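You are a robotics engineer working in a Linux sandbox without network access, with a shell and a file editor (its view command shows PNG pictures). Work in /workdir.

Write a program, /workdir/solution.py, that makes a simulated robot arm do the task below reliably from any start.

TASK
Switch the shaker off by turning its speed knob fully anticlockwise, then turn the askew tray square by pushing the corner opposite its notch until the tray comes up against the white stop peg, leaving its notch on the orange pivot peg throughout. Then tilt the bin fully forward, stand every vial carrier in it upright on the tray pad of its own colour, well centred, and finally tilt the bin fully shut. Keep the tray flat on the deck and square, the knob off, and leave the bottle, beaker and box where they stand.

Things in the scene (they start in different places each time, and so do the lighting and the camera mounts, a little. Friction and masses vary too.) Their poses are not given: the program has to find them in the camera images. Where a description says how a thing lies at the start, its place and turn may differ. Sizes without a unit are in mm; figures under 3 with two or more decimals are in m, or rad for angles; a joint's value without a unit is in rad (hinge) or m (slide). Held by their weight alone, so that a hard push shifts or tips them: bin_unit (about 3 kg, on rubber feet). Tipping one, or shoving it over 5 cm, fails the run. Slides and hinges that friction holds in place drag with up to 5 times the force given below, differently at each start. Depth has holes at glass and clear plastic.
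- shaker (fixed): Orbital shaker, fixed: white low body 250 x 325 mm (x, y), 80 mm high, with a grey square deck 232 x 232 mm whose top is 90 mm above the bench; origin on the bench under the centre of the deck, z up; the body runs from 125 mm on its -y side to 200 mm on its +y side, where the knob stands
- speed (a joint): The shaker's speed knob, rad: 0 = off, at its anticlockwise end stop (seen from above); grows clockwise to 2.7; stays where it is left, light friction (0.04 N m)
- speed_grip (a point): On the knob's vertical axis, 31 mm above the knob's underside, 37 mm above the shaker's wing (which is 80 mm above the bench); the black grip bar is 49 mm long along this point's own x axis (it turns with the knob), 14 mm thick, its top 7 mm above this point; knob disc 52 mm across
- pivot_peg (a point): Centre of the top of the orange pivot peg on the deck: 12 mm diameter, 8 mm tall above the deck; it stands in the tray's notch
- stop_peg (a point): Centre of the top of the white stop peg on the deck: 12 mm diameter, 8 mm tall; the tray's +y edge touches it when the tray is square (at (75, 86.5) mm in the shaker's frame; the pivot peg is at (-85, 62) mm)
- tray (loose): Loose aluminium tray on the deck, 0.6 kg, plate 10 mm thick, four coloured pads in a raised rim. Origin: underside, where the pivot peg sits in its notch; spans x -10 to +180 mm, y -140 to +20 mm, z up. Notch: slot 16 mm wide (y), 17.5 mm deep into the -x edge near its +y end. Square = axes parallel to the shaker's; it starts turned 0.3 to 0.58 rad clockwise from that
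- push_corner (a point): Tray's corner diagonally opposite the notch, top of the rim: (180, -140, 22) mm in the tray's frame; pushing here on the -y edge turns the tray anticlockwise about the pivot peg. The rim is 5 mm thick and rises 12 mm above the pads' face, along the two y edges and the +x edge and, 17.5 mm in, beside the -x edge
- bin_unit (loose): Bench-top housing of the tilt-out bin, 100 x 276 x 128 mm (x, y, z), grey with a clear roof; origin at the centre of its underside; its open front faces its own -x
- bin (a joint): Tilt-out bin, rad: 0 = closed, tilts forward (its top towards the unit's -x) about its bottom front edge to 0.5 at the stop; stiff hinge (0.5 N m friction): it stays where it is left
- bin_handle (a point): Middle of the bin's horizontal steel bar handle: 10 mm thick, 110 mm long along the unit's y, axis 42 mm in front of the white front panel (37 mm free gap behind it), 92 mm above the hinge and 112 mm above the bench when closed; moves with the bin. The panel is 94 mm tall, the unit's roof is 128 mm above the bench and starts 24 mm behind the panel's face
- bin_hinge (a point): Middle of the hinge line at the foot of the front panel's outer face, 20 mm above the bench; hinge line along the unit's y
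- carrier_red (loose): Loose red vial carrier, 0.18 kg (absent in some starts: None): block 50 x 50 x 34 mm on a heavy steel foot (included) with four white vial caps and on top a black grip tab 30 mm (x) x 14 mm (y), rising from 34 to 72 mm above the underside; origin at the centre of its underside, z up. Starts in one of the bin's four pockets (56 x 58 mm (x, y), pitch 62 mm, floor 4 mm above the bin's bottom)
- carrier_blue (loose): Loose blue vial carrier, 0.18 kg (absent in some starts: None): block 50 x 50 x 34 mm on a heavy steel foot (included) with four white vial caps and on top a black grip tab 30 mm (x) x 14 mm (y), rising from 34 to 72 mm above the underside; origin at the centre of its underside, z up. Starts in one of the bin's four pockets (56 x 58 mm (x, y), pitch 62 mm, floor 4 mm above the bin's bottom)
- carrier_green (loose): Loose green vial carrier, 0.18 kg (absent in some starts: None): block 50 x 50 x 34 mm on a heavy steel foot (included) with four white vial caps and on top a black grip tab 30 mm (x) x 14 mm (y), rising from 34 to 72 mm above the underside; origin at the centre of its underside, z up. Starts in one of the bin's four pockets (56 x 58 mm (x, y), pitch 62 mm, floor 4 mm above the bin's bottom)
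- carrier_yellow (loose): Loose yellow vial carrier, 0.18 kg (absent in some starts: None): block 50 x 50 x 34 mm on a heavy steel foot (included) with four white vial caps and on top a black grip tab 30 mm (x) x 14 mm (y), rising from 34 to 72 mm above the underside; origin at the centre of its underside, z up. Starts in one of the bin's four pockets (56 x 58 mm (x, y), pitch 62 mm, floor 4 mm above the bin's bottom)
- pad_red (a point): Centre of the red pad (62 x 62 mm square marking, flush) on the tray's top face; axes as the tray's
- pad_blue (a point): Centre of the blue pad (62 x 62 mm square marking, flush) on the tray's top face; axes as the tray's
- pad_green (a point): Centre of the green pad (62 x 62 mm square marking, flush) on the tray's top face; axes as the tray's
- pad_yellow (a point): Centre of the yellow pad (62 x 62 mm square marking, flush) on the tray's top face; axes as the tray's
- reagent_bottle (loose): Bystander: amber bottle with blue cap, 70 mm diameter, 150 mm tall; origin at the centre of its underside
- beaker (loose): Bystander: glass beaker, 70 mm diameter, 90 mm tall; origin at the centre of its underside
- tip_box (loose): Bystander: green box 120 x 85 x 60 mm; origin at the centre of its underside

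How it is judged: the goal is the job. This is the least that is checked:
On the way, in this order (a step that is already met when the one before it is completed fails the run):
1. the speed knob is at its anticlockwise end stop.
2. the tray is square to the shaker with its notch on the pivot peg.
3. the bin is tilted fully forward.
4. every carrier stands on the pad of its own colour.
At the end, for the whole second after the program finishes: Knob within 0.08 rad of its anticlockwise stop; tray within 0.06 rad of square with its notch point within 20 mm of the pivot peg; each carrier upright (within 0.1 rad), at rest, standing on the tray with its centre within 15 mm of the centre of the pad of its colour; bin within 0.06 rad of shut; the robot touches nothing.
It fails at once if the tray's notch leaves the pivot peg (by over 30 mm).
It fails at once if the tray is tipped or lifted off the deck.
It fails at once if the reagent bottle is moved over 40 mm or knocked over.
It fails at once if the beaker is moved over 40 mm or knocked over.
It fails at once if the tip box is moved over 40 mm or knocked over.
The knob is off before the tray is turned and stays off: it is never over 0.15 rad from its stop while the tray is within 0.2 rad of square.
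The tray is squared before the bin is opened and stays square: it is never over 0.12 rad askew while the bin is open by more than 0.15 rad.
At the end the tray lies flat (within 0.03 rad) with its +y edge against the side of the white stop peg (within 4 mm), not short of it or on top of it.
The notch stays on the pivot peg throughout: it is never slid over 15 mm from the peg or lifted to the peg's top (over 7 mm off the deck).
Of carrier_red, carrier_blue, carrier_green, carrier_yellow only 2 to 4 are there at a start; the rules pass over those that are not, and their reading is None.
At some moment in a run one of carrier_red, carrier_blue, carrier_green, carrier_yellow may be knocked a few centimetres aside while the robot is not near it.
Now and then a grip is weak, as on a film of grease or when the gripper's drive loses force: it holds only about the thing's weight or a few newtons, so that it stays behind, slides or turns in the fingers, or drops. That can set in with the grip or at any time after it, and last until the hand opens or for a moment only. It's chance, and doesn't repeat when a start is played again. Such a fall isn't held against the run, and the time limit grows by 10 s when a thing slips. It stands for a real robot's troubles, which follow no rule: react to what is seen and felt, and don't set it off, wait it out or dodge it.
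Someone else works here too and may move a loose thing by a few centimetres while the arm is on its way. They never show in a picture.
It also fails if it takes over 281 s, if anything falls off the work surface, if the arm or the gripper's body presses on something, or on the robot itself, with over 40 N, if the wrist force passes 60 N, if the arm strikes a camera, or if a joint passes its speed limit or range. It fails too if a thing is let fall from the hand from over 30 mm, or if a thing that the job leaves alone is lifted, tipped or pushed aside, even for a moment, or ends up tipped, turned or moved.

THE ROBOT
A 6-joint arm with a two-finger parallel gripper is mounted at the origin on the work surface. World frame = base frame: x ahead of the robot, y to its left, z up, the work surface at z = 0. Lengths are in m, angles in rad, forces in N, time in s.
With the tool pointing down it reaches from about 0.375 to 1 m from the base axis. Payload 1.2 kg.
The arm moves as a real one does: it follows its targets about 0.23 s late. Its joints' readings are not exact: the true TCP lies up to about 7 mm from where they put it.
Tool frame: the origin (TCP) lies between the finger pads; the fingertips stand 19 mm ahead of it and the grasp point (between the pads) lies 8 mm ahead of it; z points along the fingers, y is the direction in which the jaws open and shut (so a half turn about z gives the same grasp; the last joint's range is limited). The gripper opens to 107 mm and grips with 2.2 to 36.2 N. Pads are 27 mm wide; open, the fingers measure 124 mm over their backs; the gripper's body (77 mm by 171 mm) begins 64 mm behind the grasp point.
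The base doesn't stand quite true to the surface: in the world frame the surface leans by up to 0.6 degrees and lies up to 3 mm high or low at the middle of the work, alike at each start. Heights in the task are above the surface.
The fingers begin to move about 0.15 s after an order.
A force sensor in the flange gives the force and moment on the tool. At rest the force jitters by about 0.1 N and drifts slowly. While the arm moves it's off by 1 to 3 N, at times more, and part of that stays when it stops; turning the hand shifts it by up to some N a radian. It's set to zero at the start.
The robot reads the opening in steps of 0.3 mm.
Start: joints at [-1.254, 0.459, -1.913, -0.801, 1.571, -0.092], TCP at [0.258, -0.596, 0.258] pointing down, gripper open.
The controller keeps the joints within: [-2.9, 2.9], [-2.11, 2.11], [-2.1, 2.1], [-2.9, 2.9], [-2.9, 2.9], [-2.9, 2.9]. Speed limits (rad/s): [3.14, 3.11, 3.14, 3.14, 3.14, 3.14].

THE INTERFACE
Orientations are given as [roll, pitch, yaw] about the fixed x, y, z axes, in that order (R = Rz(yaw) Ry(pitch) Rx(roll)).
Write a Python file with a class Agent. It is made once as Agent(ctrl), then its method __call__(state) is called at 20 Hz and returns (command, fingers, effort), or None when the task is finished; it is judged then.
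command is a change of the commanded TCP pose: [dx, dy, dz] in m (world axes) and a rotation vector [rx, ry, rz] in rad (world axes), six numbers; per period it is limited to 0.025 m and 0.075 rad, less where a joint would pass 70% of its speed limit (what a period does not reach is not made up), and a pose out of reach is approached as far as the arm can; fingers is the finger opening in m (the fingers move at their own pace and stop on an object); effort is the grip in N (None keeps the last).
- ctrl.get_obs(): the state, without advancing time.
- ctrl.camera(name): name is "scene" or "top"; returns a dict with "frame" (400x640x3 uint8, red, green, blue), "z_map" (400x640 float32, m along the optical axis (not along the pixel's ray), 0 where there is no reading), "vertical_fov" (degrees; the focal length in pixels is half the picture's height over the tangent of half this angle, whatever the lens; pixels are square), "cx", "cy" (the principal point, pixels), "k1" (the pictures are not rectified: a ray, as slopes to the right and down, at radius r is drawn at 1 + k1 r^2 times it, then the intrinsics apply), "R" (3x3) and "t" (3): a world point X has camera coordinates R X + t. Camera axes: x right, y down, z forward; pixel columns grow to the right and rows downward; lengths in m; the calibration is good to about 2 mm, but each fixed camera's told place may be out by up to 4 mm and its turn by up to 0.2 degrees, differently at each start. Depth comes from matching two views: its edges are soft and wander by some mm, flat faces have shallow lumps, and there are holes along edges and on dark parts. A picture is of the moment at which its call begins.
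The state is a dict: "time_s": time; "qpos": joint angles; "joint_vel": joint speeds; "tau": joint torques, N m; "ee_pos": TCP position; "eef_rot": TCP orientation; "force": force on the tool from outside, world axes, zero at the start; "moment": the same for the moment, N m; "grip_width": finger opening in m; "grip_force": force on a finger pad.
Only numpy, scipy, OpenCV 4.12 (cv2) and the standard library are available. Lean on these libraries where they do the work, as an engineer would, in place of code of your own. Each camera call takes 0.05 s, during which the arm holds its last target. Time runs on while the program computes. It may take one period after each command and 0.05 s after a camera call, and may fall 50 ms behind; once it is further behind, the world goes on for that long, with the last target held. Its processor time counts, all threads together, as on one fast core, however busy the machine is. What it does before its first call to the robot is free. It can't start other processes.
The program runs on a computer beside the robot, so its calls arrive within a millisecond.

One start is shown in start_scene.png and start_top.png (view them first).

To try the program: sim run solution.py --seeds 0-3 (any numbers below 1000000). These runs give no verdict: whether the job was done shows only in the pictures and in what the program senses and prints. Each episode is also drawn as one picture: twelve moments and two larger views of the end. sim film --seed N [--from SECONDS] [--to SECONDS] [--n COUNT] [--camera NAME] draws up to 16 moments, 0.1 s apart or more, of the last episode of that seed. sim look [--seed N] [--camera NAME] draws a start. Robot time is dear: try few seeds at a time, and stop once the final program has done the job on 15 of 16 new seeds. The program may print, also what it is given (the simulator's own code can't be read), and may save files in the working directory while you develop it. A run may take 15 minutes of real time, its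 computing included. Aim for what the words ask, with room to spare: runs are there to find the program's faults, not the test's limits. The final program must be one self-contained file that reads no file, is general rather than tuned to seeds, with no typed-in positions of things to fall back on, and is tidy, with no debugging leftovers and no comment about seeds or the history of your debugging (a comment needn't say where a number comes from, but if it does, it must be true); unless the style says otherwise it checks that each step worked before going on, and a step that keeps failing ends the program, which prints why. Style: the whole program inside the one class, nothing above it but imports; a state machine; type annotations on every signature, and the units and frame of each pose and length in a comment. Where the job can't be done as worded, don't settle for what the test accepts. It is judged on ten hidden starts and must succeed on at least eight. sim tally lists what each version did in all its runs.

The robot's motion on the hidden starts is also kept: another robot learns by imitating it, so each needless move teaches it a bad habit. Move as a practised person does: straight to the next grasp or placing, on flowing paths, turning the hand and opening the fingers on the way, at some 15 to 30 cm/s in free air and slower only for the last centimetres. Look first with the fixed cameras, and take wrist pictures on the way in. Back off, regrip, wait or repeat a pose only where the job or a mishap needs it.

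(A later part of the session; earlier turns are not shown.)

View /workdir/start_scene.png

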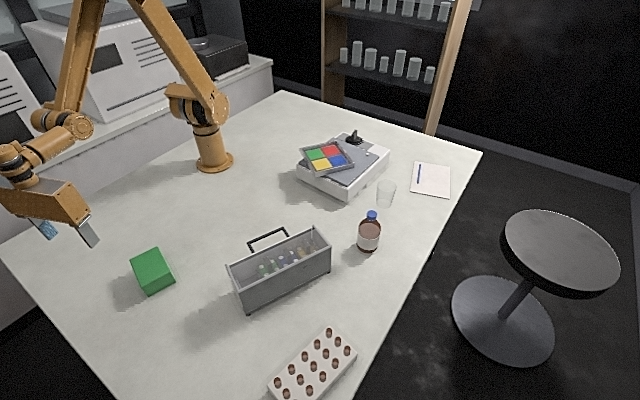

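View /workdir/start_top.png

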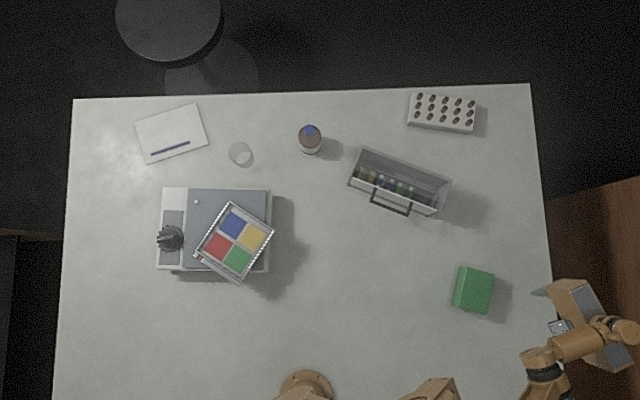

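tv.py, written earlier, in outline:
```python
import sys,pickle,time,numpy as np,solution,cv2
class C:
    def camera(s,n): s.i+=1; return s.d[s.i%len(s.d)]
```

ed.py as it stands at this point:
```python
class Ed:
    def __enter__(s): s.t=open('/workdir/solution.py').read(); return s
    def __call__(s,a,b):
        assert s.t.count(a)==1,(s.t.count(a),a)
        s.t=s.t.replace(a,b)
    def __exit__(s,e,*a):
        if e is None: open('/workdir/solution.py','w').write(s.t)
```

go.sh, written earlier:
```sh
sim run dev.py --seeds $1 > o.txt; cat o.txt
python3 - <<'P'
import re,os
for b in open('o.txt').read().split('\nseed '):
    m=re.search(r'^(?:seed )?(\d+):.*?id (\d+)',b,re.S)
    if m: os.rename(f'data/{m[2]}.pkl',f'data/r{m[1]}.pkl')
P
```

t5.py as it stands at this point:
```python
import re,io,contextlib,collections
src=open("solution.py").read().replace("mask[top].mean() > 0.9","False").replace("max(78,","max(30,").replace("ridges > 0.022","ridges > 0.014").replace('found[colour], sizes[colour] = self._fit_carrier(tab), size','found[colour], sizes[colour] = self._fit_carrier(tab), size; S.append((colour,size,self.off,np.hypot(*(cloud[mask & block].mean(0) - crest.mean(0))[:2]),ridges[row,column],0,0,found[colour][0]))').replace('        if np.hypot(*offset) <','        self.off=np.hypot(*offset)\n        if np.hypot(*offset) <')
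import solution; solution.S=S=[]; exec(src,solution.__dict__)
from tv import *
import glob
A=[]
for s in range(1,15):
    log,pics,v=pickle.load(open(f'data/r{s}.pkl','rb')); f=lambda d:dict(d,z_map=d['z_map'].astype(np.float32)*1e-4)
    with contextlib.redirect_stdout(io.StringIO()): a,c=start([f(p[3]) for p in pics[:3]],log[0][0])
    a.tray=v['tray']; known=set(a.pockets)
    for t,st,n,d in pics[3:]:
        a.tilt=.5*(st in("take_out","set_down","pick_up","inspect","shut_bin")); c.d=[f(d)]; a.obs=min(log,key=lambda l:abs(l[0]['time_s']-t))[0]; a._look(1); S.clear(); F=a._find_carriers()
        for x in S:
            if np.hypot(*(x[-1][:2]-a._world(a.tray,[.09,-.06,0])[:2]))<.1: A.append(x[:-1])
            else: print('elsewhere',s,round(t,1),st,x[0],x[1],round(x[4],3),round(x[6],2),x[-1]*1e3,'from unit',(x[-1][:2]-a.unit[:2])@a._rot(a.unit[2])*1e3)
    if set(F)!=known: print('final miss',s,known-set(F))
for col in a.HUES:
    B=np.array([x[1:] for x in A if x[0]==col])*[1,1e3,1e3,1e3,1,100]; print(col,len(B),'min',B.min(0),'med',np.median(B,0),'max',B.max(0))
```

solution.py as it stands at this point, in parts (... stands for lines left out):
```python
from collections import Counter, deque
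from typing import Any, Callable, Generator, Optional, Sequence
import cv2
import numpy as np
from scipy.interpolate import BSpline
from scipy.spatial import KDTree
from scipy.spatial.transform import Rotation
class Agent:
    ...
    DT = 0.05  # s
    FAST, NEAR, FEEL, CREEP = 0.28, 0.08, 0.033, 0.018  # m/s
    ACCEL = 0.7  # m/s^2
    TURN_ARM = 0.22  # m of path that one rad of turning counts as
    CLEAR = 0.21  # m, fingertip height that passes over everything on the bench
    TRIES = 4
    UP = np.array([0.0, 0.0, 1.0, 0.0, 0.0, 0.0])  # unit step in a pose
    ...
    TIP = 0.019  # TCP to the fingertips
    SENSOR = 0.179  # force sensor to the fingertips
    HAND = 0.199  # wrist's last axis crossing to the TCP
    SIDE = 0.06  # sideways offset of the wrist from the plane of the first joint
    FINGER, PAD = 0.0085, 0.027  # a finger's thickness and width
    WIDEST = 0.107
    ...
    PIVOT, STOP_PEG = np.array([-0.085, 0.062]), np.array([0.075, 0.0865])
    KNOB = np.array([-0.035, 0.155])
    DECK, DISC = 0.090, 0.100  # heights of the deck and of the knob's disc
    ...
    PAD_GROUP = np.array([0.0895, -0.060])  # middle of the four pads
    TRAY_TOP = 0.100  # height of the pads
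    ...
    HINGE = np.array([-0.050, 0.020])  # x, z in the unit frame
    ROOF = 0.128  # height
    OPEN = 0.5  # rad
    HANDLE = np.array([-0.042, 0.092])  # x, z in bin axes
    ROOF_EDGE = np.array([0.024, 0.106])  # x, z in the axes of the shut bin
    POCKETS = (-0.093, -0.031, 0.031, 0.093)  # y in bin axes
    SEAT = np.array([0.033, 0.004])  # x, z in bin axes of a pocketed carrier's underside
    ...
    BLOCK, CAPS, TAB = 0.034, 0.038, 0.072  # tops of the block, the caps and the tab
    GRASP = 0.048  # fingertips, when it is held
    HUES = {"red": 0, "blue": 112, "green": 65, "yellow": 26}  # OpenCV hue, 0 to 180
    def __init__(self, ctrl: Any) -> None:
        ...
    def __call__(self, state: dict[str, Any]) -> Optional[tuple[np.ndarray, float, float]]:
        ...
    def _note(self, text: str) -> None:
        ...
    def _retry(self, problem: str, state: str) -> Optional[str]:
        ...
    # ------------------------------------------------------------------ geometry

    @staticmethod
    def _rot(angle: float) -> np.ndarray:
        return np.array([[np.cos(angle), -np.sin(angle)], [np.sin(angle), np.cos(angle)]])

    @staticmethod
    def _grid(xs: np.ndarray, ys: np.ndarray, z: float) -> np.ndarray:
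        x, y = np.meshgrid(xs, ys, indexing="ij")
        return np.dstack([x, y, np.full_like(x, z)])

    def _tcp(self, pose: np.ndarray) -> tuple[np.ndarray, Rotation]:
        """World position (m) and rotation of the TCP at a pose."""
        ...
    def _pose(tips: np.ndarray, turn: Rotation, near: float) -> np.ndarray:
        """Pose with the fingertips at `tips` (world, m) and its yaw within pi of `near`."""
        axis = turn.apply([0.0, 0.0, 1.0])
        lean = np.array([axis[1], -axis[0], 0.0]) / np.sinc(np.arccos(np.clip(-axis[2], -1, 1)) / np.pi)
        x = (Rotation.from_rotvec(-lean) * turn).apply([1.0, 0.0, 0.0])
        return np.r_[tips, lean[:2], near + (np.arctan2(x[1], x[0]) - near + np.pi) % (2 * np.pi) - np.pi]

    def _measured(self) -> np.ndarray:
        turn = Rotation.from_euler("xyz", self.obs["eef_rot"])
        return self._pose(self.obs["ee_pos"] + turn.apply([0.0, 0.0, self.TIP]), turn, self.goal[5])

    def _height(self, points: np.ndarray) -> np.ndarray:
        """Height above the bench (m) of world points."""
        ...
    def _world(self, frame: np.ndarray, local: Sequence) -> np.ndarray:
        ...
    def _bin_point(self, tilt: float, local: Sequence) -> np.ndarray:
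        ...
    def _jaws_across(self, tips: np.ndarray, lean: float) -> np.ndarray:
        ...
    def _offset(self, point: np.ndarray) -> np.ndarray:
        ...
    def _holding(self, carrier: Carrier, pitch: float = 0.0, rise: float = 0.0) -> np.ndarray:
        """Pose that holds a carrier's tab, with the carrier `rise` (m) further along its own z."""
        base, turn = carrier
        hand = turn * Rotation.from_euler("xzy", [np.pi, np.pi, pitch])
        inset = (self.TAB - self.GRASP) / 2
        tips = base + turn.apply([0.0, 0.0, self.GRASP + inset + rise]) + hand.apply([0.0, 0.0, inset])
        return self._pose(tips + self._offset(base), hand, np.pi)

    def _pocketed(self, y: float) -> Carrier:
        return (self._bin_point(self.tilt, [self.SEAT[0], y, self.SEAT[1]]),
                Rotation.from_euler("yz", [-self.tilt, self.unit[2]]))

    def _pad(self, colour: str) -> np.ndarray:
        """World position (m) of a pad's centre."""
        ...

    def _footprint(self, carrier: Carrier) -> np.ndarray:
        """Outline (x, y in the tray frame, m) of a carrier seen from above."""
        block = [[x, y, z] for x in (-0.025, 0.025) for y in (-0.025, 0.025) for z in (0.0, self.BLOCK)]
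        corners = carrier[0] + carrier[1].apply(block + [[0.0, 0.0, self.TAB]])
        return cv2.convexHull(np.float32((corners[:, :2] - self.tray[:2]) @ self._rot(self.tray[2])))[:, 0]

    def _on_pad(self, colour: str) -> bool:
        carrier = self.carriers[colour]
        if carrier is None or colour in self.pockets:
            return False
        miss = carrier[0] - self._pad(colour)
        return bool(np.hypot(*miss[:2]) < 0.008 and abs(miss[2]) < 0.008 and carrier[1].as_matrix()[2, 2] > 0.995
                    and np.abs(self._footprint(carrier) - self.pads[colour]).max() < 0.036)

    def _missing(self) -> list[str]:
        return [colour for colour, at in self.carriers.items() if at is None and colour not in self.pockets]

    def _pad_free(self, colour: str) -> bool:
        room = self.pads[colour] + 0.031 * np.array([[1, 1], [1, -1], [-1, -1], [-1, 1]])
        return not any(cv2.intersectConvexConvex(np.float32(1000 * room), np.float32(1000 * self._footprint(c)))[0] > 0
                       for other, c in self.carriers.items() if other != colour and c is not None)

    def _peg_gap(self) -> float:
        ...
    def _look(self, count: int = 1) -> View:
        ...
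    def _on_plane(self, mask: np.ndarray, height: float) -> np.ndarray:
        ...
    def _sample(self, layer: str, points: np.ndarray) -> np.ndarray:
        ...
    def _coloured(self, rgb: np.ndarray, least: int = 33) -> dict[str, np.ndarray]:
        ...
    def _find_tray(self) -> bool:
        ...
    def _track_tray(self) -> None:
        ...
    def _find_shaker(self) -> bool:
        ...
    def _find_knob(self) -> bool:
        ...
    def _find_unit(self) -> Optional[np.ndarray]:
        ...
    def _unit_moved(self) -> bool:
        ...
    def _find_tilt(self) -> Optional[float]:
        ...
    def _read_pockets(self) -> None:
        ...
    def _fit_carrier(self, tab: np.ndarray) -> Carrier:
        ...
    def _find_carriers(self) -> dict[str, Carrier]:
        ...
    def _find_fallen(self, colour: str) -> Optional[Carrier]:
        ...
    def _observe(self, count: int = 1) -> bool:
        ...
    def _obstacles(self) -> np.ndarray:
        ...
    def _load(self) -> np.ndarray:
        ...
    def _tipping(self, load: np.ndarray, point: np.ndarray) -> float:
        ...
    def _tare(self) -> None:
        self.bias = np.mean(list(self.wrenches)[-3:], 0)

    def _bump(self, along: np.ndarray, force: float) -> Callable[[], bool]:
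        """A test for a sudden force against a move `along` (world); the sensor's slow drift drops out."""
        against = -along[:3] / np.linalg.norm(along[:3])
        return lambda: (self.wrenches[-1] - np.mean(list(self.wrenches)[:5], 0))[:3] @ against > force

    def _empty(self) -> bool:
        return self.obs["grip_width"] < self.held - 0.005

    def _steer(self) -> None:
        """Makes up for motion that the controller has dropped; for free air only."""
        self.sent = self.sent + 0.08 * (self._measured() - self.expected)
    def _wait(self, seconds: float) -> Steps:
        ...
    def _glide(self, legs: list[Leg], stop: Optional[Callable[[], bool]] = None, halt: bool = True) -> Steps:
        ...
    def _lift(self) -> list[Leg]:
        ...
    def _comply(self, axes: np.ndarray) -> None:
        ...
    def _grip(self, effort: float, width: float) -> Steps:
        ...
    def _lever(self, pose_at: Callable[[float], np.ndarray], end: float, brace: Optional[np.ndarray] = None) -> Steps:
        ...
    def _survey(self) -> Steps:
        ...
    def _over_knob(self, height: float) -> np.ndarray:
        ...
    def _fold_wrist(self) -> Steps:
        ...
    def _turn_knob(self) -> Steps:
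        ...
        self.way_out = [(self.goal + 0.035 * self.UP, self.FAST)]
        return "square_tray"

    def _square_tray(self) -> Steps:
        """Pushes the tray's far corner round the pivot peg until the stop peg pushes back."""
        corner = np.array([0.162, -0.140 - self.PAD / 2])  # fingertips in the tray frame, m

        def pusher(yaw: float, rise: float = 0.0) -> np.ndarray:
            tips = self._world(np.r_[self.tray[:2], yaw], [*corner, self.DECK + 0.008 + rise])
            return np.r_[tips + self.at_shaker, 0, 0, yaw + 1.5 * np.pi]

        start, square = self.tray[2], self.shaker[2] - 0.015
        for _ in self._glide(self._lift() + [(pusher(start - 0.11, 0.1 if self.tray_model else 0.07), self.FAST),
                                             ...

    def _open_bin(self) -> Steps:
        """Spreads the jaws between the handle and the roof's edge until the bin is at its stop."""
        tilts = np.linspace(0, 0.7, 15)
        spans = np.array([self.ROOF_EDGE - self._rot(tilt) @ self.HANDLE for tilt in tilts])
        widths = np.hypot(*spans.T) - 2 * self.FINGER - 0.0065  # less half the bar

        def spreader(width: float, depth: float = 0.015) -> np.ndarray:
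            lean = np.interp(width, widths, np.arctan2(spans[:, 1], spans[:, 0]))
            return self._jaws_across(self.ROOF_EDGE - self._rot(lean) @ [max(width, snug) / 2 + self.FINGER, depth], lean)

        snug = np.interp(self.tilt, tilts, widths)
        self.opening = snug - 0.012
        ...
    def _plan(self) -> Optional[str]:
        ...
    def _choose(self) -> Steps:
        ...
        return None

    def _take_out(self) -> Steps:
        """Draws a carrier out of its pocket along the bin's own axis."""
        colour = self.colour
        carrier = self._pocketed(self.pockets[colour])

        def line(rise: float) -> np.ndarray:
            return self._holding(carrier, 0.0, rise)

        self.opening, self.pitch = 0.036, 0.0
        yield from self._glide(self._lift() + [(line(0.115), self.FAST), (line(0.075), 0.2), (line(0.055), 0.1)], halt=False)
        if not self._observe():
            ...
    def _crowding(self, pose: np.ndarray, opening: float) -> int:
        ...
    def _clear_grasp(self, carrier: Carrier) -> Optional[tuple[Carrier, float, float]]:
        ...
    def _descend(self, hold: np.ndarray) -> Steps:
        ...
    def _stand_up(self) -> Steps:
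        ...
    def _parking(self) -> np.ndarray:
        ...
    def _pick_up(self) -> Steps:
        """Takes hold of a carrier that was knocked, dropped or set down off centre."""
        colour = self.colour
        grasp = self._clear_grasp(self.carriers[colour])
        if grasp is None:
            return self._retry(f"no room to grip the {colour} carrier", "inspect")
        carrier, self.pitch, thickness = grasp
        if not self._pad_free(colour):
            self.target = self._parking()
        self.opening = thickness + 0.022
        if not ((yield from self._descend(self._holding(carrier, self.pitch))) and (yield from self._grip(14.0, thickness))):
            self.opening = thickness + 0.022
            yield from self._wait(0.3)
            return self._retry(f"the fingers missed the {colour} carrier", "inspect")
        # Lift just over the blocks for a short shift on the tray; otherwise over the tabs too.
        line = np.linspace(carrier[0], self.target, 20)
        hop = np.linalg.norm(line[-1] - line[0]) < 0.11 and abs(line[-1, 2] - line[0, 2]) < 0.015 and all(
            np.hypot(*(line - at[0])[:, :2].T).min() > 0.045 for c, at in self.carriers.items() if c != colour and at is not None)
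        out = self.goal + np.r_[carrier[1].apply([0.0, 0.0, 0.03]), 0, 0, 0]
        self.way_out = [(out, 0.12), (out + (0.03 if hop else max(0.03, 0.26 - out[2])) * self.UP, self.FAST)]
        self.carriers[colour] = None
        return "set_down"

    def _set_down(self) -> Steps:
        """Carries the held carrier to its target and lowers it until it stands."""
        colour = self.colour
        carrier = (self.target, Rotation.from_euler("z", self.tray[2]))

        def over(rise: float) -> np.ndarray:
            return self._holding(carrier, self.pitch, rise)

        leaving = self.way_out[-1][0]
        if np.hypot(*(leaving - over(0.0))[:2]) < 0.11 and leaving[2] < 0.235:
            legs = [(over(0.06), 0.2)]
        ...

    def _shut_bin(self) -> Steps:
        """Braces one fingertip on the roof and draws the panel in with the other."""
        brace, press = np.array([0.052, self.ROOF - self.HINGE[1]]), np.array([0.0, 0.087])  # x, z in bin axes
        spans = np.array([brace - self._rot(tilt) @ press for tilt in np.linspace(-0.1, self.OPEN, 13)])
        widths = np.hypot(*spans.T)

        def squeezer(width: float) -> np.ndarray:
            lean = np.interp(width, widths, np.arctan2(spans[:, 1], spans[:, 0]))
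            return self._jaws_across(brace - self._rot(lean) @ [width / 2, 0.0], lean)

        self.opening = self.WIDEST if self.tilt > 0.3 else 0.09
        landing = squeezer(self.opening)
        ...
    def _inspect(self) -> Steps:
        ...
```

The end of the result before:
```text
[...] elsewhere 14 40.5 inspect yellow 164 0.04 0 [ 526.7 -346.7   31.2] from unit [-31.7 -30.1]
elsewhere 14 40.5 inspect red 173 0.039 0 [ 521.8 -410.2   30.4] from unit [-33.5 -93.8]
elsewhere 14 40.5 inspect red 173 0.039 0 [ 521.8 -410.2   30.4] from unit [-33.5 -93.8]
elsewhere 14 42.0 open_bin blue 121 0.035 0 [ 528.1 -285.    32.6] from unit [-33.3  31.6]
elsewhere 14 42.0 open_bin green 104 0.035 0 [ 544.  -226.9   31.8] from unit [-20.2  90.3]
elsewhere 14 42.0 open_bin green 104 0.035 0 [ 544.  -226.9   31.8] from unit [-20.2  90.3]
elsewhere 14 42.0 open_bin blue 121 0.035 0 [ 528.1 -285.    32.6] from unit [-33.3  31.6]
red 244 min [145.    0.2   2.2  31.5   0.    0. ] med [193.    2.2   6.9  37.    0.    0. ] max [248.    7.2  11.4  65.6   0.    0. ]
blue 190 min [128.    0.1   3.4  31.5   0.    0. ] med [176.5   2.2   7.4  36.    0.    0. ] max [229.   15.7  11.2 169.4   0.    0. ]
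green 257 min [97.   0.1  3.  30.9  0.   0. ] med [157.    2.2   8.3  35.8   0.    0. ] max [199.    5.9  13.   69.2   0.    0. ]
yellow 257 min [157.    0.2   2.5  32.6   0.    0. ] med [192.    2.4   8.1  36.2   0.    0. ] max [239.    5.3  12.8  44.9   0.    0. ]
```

```bash
cd /workdir && cat > t8.py <<'P'
import io,contextlib
from tv import *
for s in range(1,16):
    log,pics,v=pickle.load(open(f'data/r{s}.pkl','rb')); f=lambda d:dict(d,z_map=d['z_map'].astype(np.float32)*1e-4)
    with contextlib.redirect_stdout(io.StringIO()): a,c=start([f(p[3]) for p in pics[:3]],log[0][0])
    m=[];w=[]
    for t,st,n,d in pics[3:]:
        if n!='top': continue
        c.d=[f(d)]; a._look(1)
        roof = a._grid(np.arange(-0.018, 0.043, 0.004), np.arange(-0.13, 0.131, 0.004), a.ROOF)
        m.append(np.mean(a._sample("height", a._world(a.unit, roof)) < a.ROOF - 0.01))
        u=a._find_unit()
        if u is not None and np.abs((u-a.unit)*[1,1,.14]).max()>.004: w.append((round(t,1),st,(u-a.unit)*1e3))
    print(s,'max low %.3f'%max(m),w)
P
python3 t8.py; bash go.sh 15 fault.py
```

```text
1 max low 0.000 []
2 max low 0.000 []
3 max low 0.000 []
4 max low 0.000 []
5 max low 0.000 []
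6 max low 0.000 []
7 max low 0.000 []
8 max low 0.000 []
9 max low 0.000 []
10 max low 0.000 []
11 max low 0.000 []
12 max low 0.000 []
13 max low 0.000 []
14 max low 0.000 [(55.9, 'take_out', array([ 2.4,  5.2, 27.5])), (90.1, 'shut_bin', array([ 5.5, 16.7, 64.6])), (94.0, 'shut_bin', array([ 5.5, 16.2, 57.2])), (97.9, 'shut_bin', array([ 4.9, 15.4, 53.5])), (101.8, 'shut_bin', array([ 4.8, 14.9, 53.1]))]
15 max low 0.000 []
seed 15: ran (83.36 s, 0.06 s of it while the program computed)
  peaks (forces smoothed over 0.04 s; joint_speed as a share of its limit): {'wrist_N': 29.12, 'joint_speed': 0.48}; upsets: ['carrier_yellow knocked at 40.0 s']
  printed:
      0.0 s  knob at 1.56 rad, tray -0.48 rad askew, carriers: red, yellow
       FAULT knob grip
     11.6 s  the knob did not come up against its stop
     15.9 s  knob off [ 2.6  1.9 -3.3]
       FAULT short push
     21.8 s  the tray did not come up against the stop peg
     24.8 s  the tray stands off the stop peg
     29.2 s  tray against the stop peg
       FAULT unit belief
     31.4 s  the bin unit has been moved
       FAULT entry 0
     35.2 s  a finger missed the gap before the roof
       FAULT lever short
     39.4 s  the jaws did not bring the bin to its stop
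     41.0 s  the bin is not at its stop
            lever w 89.6/90.9 F 6 unit [ 575.4 -280.7 -345. ]
     45.8 s  bin open [ 3.8  1.5 -2.7] gap 0.1
     53.0 s  yellow carrier set down
     62.0 s  red carrier set down
       FAULT repush
     65.8 s  tray against the stop peg
       FAULT lever short
     75.0 s  the bin is not at its stop
            lever w 50.8/53.1 F 10 unit [ 575.5 -280.4 -343. ]
     81.8 s  done r[ 0.9 -2.1  1.5] y[-1.1  2.7 -1.2] gap 0.3 tilt -0.015000000000000034
    unit [ 575.4 -280.7 -344.9] id 430867
seed 15 drawn, picture: /workdir/pics/film_40_15.png
1 run
```

```bash
cd /workdir && awk 'length>124{print FILENAME":"FNR": "length": "$0}' solution.py; python3 -m pyflakes solution.py 2>&1 | head; python3 - <<'P'
import re,ast
t=open('solution.py').read()
for n in sorted(set(re.findall(r'\b[A-Z_]{3,}\b',t))):
    if len(re.findall(r'\b'+n+r'\b',t))<2: print('once',n)
for n in re.findall(r'def (_\w+)',t):
    if t.count(n)<2 and '"'+n[1:]+'"' not in t: print('unused',n)
for f in ast.walk(ast.parse(t)):
    if isinstance(f,ast.FunctionDef):
        if f.returns is None or any(a.annotation is None and a.arg!='self' for a in f.args.args): print('annot',f.name)
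        if not ast.get_docstring(f): print('nodoc',f.name,f.lineno)
P
```

```text
solution.py:324: 127:         rim = (x > -0.016) & (x < 0.186) & (y > -0.146) & (y < 0.026) & ((x < 0.012) | (x > 0.17) | (y < -0.132) | (y > 0.012))
solution.py:329: 127:             match, warp = cv2.findTransformECC(self.tray_model[1], patch, np.eye(2, 3, dtype=np.float32), cv2.MOTION_EUCLIDEAN,
solution.py:330: 133:                                                (cv2.TERM_CRITERIA_COUNT | cv2.TERM_CRITERIA_EPS, 25, 1e-4), seen.astype(np.uint8), 3)
solution.py:438: 132:         peaks = (ridges > 0.022) & (relief >= cv2.dilate(relief, np.ones((13, 13), np.uint8))) & (relief > 0.055) & (relief < 0.215)
solution.py:475: 138:             if relief[radius < 0.02].max() > top + 0.014 or np.sum(coloured & (radius < 0.06) & (relief > top - 0.012)) > 1.5 * len(face):
solution.py:568: 125:                 self.speed = min(self.speed + self.ACCEL * self.DT, np.interp(done + self.speed * self.DT / 2, along, limit))
solution.py:658: 131:         return np.r_[self._world(self.shaker, [*self.KNOB, height]) + self.at_shaker, 0, 0, self.shaker[2] + 2 * np.pi - self.knob]
solution.py:757: 133:         self.way_out = [(away + 0.002 * self.UP, self.NEAR), (away + 0.04 * self.UP, self.FAST), (away + 0.085 * self.UP, self.FAST)]
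solution.py:854: 125:         yield from self._glide(self._lift() + [(line(0.115), self.FAST), (line(0.075), 0.2), (line(0.055), 0.1)], halt=False)
solution.py:868: 133:             if gripped and not (yield from self._glide([(line(0.02) + start, 0.1), (line(0.06) + start, 0.15)], self._empty, False)):
solution.py:882: 131:             yield from self._glide([(line(0.02) + start, self.NEAR), (line(0.0) + start, 0.025)], self._bump(line(0) - line(1), 8))
solution.py:919: 136:         yield from self._glide(self._lift() + [(above, self.FAST), (hold + 0.045 * back, 0.15), (hold + 0.03 * back, 0.05)], halt=False)
solution.py:937: 133:             poses = [np.r_[point + 0.008 * self._tcp(np.r_[point, lean, yaw])[1].apply([0.0, 0.0, 1.0]), lean, yaw] for point in arc]
solution.py:953: 128:         spots = np.array([[r * np.cos(a), r * np.sin(a), 0.0] for r in (0.42, 0.48, 0.54) for a in np.arange(-1.2, 1.25, 0.05)])
solution.py:967: 125:         if not ((yield from self._descend(self._holding(carrier, self.pitch))) and (yield from self._grip(14.0, thickness))):
solution.py:974: 130:             np.hypot(*(line - at[0])[:, :2].T).min() > 0.045 for c, at in self.carriers.items() if c != colour and at is not None)
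solution.py:998: 136:         stands = not lost and (yield from self._glide([(over(0.012), self.FEEL), (over(0.004), self.CREEP), (over(-0.014), self.CREEP)],
solution.py:1038: 137:         down = [(landing + 0.012 * self.UP, self.FEEL), (landing + 0.004 * self.UP, self.CREEP), (landing - 0.012 * self.UP, self.CREEP)]
solution.py:1057: 143:         aside = np.r_[self._rot(swing) @ [0.42, 0.0], self.CLEAR + 0.02, 0, 0, np.clip(self.goal[5], np.pi + swing - 2.2, np.pi + swing + 2.2)]
once INTER_LINEAR
once MORPH_OPEN
once MOTION_EUCLIDEAN
once TERM_CRITERIA_COUNT
once TERM_CRITERIA_EPS
once ZYZ
unused __init__
unused __call__
nodoc __init__ 73
nodoc __call__ 108
nodoc _note 131
nodoc _rot 146
nodoc _grid 150
nodoc _measured 167
nodoc _pocketed 207
nodoc _on_pad 221
nodoc _missing 229
nodoc _pad_free 232
nodoc _tare 523
nodoc _empty 531
nodoc _wait 538
nodoc _over_knob 657
nodoc pusher 732
nodoc spreader 770
nodoc line 850
nodoc over 985
nodoc squeezer 1025
```

```bash
cd /workdir && cat > e.py <<'P'
from ed import Ed
with Ed() as r:
    r('''        rim = (x > -0.016) & (x < 0.186) & (y > -0.146) & (y < 0.026) & ((x < 0.012) | (x > 0.17) | (y < -0.132) | (y > 0.012))
''','''        rim = (x > -0.016) & (x < 0.186) & (y > -0.146) & (y < 0.026)
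        rim &= (x < 0.012) | (x > 0.17) | (y < -0.132) | (y > 0.012)
''')
    r('''        try:
            match, warp = cv2.findTransformECC(self.tray_model[1], patch, np.eye(2, 3, dtype=np.float32), cv2.MOTION_EUCLIDEAN,
                                               (cv2.TERM_CRITERIA_COUNT | cv2.TERM_CRITERIA_EPS, 25, 1e-4), seen.astype(np.uint8), 3)
''','''        until = (cv2.TERM_CRITERIA_COUNT | cv2.TERM_CRITERIA_EPS, 25, 1e-4)
        try:
            match, warp = cv2.findTransformECC(self.tray_model[1], patch, np.eye(2, 3, dtype=np.float32),
                                               cv2.MOTION_EUCLIDEAN, until, seen.astype(np.uint8), 3)
''')
    r('''np.uint8))) & (relief > 0.055) & (relief < 0.215)
''','''np.uint8)))
        peaks &= (relief > 0.055) & (relief < 0.215)
''')
    r('''            if relief[radius < 0.02].max() > top + 0.014 or np.sum(coloured & (radius < 0.06) & (relief > top - 0.012)) > 1.5 * len(face):
''','''            around = coloured & (radius < 0.06) & (relief > top - 0.012)
            if relief[radius < 0.02].max() > top + 0.014 or around.sum() > 1.5 * len(face):
''')
    r('''                self.speed = min(self.speed + self.ACCEL * self.DT, np.interp(done + self.speed * self.DT / 2, along, limit))
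''','''                allowed = np.interp(done + self.speed * self.DT / 2, along, limit)
                self.speed = min(self.speed + self.ACCEL * self.DT, allowed)
''')
    r('''        return np.r_[self._world(self.shaker, [*self.KNOB, height]) + self.at_shaker, 0, 0, self.shaker[2] + 2 * np.pi - self.knob]
''','''        """Pose on the knob's axis at a height (m), jaws across the grip bar."""
        tips = self._world(self.shaker, [*self.KNOB, height]) + self.at_shaker
        return np.r_[tips, 0, 0, self.shaker[2] + 2 * np.pi - self.knob]
''')
    r('''(away + 0.04 * self.UP, self.FAST), (away + 0.085''','''(away + 0.04 * self.UP, self.FAST),
                        (away + 0.085''')
    r('''        yield from self._glide(self._lift() + [(line(0.115), self.FAST), (line(0.075), 0.2), (line(0.055), 0.1)], halt=False)
''','''        approach = [(line(0.115), self.FAST), (line(0.075), 0.2), (line(0.055), 0.1)]
        yield from self._glide(self._lift() + approach, halt=False)
''')
    r('''            if gripped and not (yield from self._glide([(line(0.02) + start, 0.1), (line(0.06) + start, 0.15)], self._empty, False)):
''','''            out = [(line(0.02) + start, 0.1), (line(0.06) + start, 0.15)]
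            if gripped and not (yield from self._glide(out, self._empty, halt=False)):
''')
    r('''            yield from self._glide([(line(0.02) + start, self.NEAR), (line(0.0) + start, 0.025)], self._bump(line(0) - line(1), 8))
''','''            back = [(line(0.02) + start, self.NEAR), (line(0.0) + start, 0.025)]
            yield from self._glide(back, self._bump(line(0) - line(1), 8))
''')
    r('''        yield from self._glide(self._lift() + [(above, self.FAST), (hold + 0.045 * back, 0.15), (hold + 0.03 * back, 0.05)], halt=False)
''','''        approach = [(above, self.FAST), (hold + 0.045 * back, 0.15), (hold + 0.03 * back, 0.05)]
        yield from self._glide(self._lift() + approach, halt=False)
''')
    r('''            poses = [np.r_[point + 0.008 * self._tcp(np.r_[point, lean, yaw])[1].apply([0.0, 0.0, 1.0]), lean, yaw] for point in arc]
''','''            beyond = self._tcp(np.r_[base, lean, yaw])[1].apply([0.0, 0.0, 0.008])  # pinched point to fingertips
            poses = [np.r_[point + beyond, lean, yaw] for point in arc]
''')
    r('''0.0] for r in (0.42, 0.48, 0.54) for a in''','''0.0]
                          for r in (0.42, 0.48, 0.54) for a in''')
    r('''        if not ((yield from self._descend(self._holding(carrier, self.pitch))) and (yield from self._grip(14.0, thickness))):
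''','''        arrived = yield from self._descend(self._holding(carrier, self.pitch))
        if not (arrived and (yield from self._grip(14.0, thickness))):
''')
    r('''        hop = np.linalg.norm(line[-1] - line[0]) < 0.11 and abs(line[-1, 2] - line[0, 2]) < 0.015 and all(
            np.hypot(*(line - at[0])[:, :2].T).min() > 0.045 for c, at in self.carriers.items() if c != colour and at is not None)
''','''        others = [at[0] for other, at in self.carriers.items() if other != colour and at is not None]
        hop = (np.linalg.norm(line[-1] - line[0]) < 0.11 and abs(line[-1, 2] - line[0, 2]) < 0.015
               and all(np.hypot(*(line - base)[:, :2].T).min() > 0.045 for base in others))
''')
    r('''        stands = not lost and (yield from self._glide([(over(0.012), self.FEEL), (over(0.004), self.CREEP), (over(-0.014), self.CREEP)],
                                                      lambda: bump() or self._empty()))
''','''        down = [(over(0.012), self.FEEL), (over(0.004), self.CREEP), (over(-0.014), self.CREEP)]
        stands = not lost and (yield from self._glide(down, lambda: bump() or self._empty()))
''')
    r('''self.CREEP), (landing - 0.012''','''self.CREEP),
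                (landing - 0.012''')
    r('''        aside = np.r_[self._rot(swing) @ [0.42, 0.0], self.CLEAR + 0.02, 0, 0, np.clip(self.goal[5], np.pi + swing - 2.2, np.pi + swing + 2.2)]
''','''        yaw = np.clip(self.goal[5], np.pi + swing - 2.2, np.pi + swing + 2.2)  # within the last joint's range
        aside = np.r_[self._rot(swing) @ [0.42, 0.0], self.CLEAR + 0.02, 0, 0, yaw]  # pose
''')
    def doc(sig,text,ind=8): r(sig+'\n',sig+'\n'+' '*ind+'"""'+text+'"""\n')
    doc('def _measured(self) -> np.ndarray:','The pose at which the arm says it is.')
    doc('def _pocketed(self, y: float) -> Carrier:','A carrier seated in the pocket at `y` (m, bin axes).')
    doc('z: float) -> np.ndarray:','Rows and columns of points (m) at one z, in whatever frame the arguments are in.')
    doc('def _on_pad(self, colour: str) -> bool:','Whether a carrier stands upright, centred and square on its pad.')
    doc('def _pad_free(self, colour: str) -> bool:','Whether no other carrier reaches over a pad.')
    doc('def _empty(self) -> bool:','Whether the jaws have shut past what they held.')
    doc('def pusher(yaw: float, rise: float = 0.0) -> np.ndarray:','Pose at the corner of a tray turned to `yaw` (world), `rise` (m) over the pushing height.',12)
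    doc('def spreader(width: float, depth: float = 0.015) -> np.ndarray:','Pose for an opening (m), with the rear finger against the roof\'s edge and `depth` (m) past it.',12)
    doc('def line(rise: float) -> np.ndarray:','Pose that holds the carrier `rise` (m) out of its pocket.',12)
    doc('def over(rise: float) -> np.ndarray:','Pose that holds the carrier `rise` (m) over its target.',12)
    doc('def squeezer(width: float) -> np.ndarray:','Pose for an opening (m), with one fingertip on the roof and the other before the panel.',12)
    r.t=r.t.replace('), False)','), halt=False)').replace('self._empty, False)','self._empty, halt=False)')
P
python3 e.py; grep -n 'halt=False' solution.py | wc -l; awk 'length>120{print FNR": "length": "$0}' solution.py; python3 -c "import solution"; sim run solution.py --seeds 100-103
```

```text
13
306: 123:             pads[colour] = self._on_plane(labels == 1 + stats[1:, cv2.CC_STAT_AREA].argmax(), self.TRAY_TOP)[:, :2].mean(0)
424: 123:         patch = self._sample("white", self._world(frame, self._grid(axis, axis, self._height(top) - self.TAB + self.CAPS)))
460: 124:             if size < max(78, sizes.get(colour, 0)) or np.hypot(*(cloud[mask & block].mean(0) - crest.mean(0))[:2]) > 0.018:
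474: 121:         _, labels, stats, _ = cv2.connectedComponentsWithStats((coloured & raised & (view["arm"] == 0)).astype(np.uint8))
563: 121:         lengths = np.maximum(np.linalg.norm(steps[:, :3], axis=1), self.TURN_ARM * np.linalg.norm(steps[:, 3:6], axis=1))
757: 126:         if (yield from self._glide([(pusher(start - 0.09), 0.06), (pusher(yaw), 0.06)], self._bump(-self.UP, 6), halt=False)):
788: 122:             return self._jaws_across(self.ROOF_EDGE - self._rot(lean) @ [max(width, snug) / 2 + self.FINGER, depth], lean)
833: 121:         waiting += sorted(self.pockets, key=lambda c: np.linalg.norm(self._pocketed(self.pockets[c])[0] - self.goal[:3]))
seed 100: ran (73.05 s)
  peaks (forces smoothed over 0.04 s; joint_speed as a share of its limit): {'wrist_N': 29.5, 'joint_speed': 0.41}; upsets: ['carrier_yellow knocked at 8.1 s']
  printed:
      0.0 s  knob at 1.80 rad, tray -0.32 rad askew, carriers: blue, yellow, red
     12.9 s  knob off
     17.8 s  tray against the stop peg
     24.3 s  bin open
     28.2 s  the red carrier stayed in its pocket
     34.2 s  red carrier set down
     42.5 s  green carrier set down
     47.5 s  the yellow carrier stayed in its pocket
     53.4 s  yellow carrier set down
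     62.8 s  blue carrier set down
     71.5 s  done
seed 101: ran (57.95 s)
  peaks (forces smoothed over 0.04 s; joint_speed as a share of its limit): {'wrist_N': 29.03, 'joint_speed': 0.54}; upsets: ['carrier_red knocked at 30.4 s']
  printed:
      0.0 s  knob at 2.30 rad, tray -0.48 rad askew, carriers: red, blue, green
     12.9 s  knob off
     18.1 s  tray against the stop peg
     23.9 s  bin open
     31.2 s  blue carrier set down
     35.4 s  the green carrier stayed in its pocket
     40.4 s  green carrier set down
     48.5 s  red carrier set down
     56.5 s  done
seed 102: ran (49.45 s)
  peaks (forces smoothed over 0.04 s; joint_speed as a share of its limit): {'wrist_N': 29.68, 'joint_speed': 0.47}; upsets: ['carrier_yellow knocked at 10.8 s']
  printed:
      0.0 s  knob at 2.20 rad, tray -0.42 rad askew, carriers: green, yellow
     13.6 s  knob off
     18.4 s  tray against the stop peg
     24.6 s  bin open
     31.8 s  yellow carrier set down
     40.0 s  green carrier set down
     48.0 s  done
seed 103: ran (57.83 s, 0.07 s of it while the program computed)
  peaks (forces smoothed over 0.04 s; joint_speed as a share of its limit): {'wrist_N': 29.43, 'joint_speed': 0.47}; upsets: ['carrier_blue knocked at 34.1 s']
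  printed:
      0.0 s  knob at 1.82 rad, tray -0.39 rad askew, carriers: red, blue
     12.5 s  knob off
     17.2 s  tray against the stop peg
     23.4 s  bin open
     27.3 s  the blue carrier stayed in its pocket
     32.6 s  blue carrier set down
     37.7 s  the red carrier stayed in its pocket
     43.6 s  red carrier set down
     44.2 s  the blue carrier is off its pad
     48.4 s  blue carrier set down
     56.3 s  done
seed 100 drawn, picture: /workdir/pics/film_44_100.png
seed 101 drawn, picture: /workdir/pics/film_44_101.png
seed 102 drawn, picture: /workdir/pics/film_44_102.png
seed 103 drawn, picture: /workdir/pics/film_44_103.png
4 run
```

View /workdir/pics/film_44_100.png

```bash
cd /workdir && cat > t9.py <<'P'
import pickle,numpy as np
np.set_printoptions(precision=1,suppress=True,linewidth=220)
for s in range(3,16):
    log,pics,v=pickle.load(open(f'data/r{s}.pkl','rb'))
    out=[]
    for i in range(1,len(log)):
        if log[i][1]=='take_out' and log[i][4]==0 and log[i-1][4]>0:
            j=i
            while j<len(log) and log[j][4]==0 and j<i+42: j+=1
            F=np.array([l[0]['force']-l[3][:3] for l in log[i:j]]); w=min(l[0]['grip_width'] for l in log[i:j+3])
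            ax=np.array([-np.sin(.5)*np.cos(v['unit'][2]),-np.sin(.5)*np.sin(v['unit'][2]),np.cos(.5)])
            out.append('t%.0f pull %.1f lat %.1f gf %.0f %s'%(log[i][0]['time_s'],-(F@ax).min(),np.linalg.norm(F-np.outer(F@ax,ax),axis=1).max(),max(l[0]['grip_force'] for l in log[i:j]),'SLIP' if w<.009 else ''))
    print(s,' | '.join(out))
P
python3 t9.py
```

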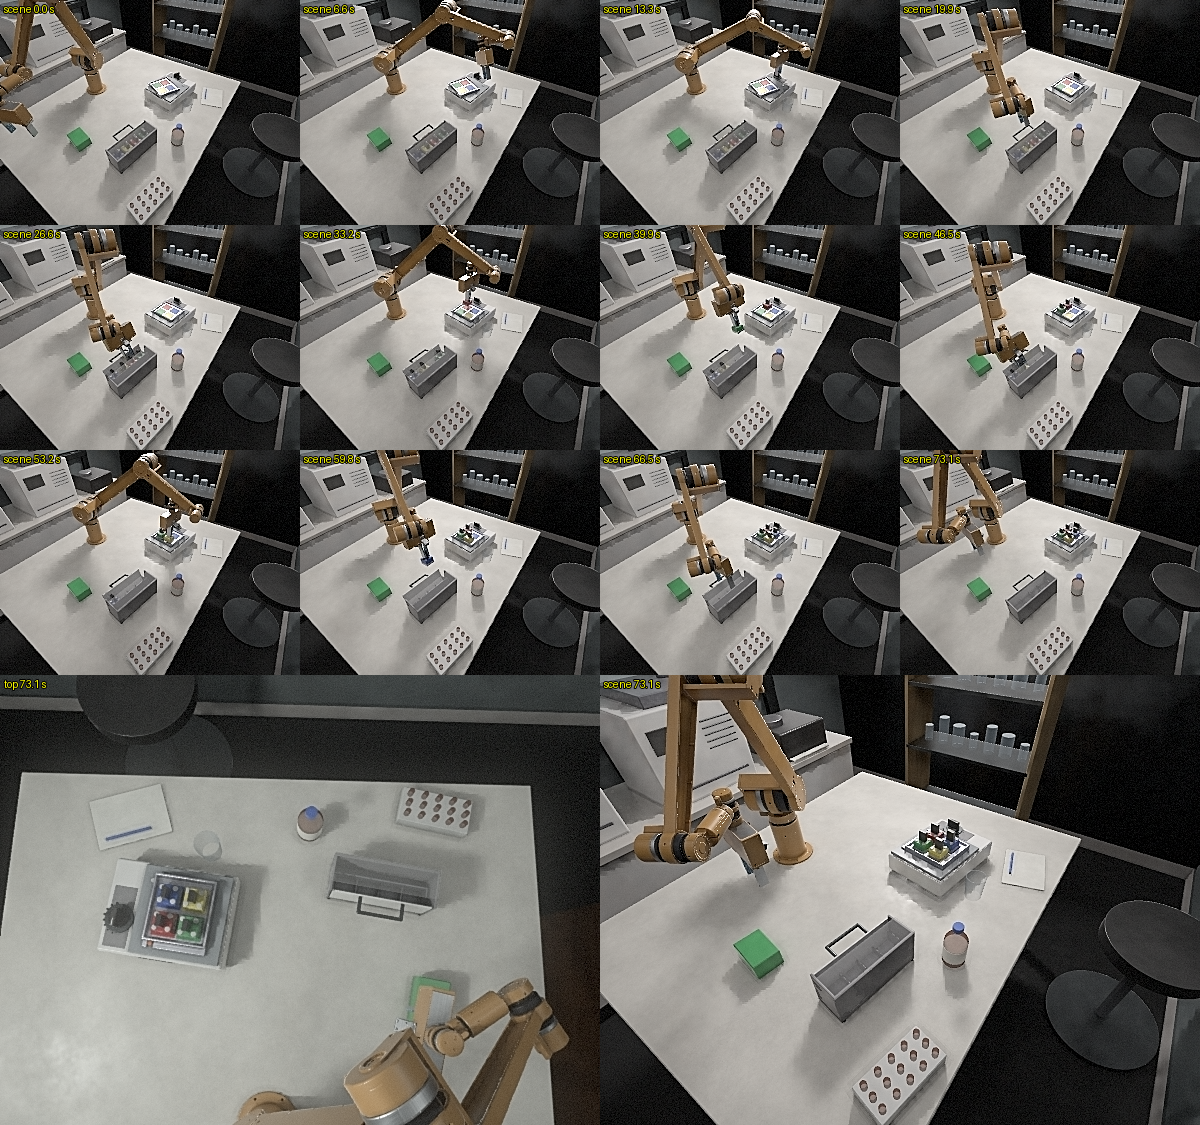

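```text
3 t27 pull 5.4 lat 3.0 gf 15  | t35 pull 4.9 lat 3.2 gf 15  | t54 pull 4.9 lat 2.9 gf 15 
4 t26 pull 4.2 lat 2.9 gf 15  | t33 pull 3.9 lat 2.8 gf 15  | t40 pull 3.2 lat 2.1 gf 15  | t48 pull 4.0 lat 2.5 gf 16 
5 t26 pull 4.3 lat 2.2 gf 15  | t34 pull 3.1 lat 1.5 gf 15 SLIP | t36 pull 2.1 lat 2.5 gf 15 SLIP | t39 pull 3.3 lat 2.6 gf 15 
6 t26 pull 4.3 lat 2.4 gf 15  | t34 pull 4.4 lat 2.7 gf 15  | t46 pull 4.6 lat 2.7 gf 16 
7 t26 pull 4.8 lat 2.0 gf 15  | t34 pull 3.7 lat 2.5 gf 15  | t42 pull 3.9 lat 2.9 gf 15  | t51 pull 4.1 lat 2.8 gf 15 
8 t27 pull 3.1 lat 2.5 gf 15  | t35 pull 3.4 lat 2.6 gf 15 
9 t25 pull 3.7 lat 3.0 gf 15 SLIP | t42 pull 3.4 lat 2.7 gf 15  | t58 pull 3.5 lat 1.4 gf 15  | t74 pull 4.8 lat 2.9 gf 15 
10 t26 pull 4.7 lat 3.1 gf 15 SLIP | t42 pull 3.3 lat 2.8 gf 15 SLIP | t59 pull 4.1 lat 2.7 gf 15 
11 t27 pull 3.3 lat 3.0 gf 15 SLIP | t43 pull 3.6 lat 2.3 gf 15 SLIP
12 t27 pull 3.9 lat 2.4 gf 16  | t46 pull 4.7 lat 2.2 gf 15  | t64 pull 2.4 lat 1.3 gf 15 SLIP | t66 pull 3.5 lat 3.1 gf 15  | t75 pull 4.5 lat 2.4 gf 15 
13 t27 pull 3.9 lat 2.3 gf 15 SLIP | t42 pull 4.9 lat 3.5 gf 15  | t82 pull 3.9 lat 2.4 gf 15  | t90 pull 3.9 lat 2.6 gf 15 
14 t48 pull 4.0 lat 2.1 gf 15  | t58 pull 4.6 lat 14.6 gf 14  | t67 pull 4.0 lat 3.2 gf 15  | t76 pull 4.9 lat 3.0 gf 15 
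15 t49 pull 4.4 lat 3.9 gf 15  | t57 pull 3.6 lat 3.9 gf 15
```

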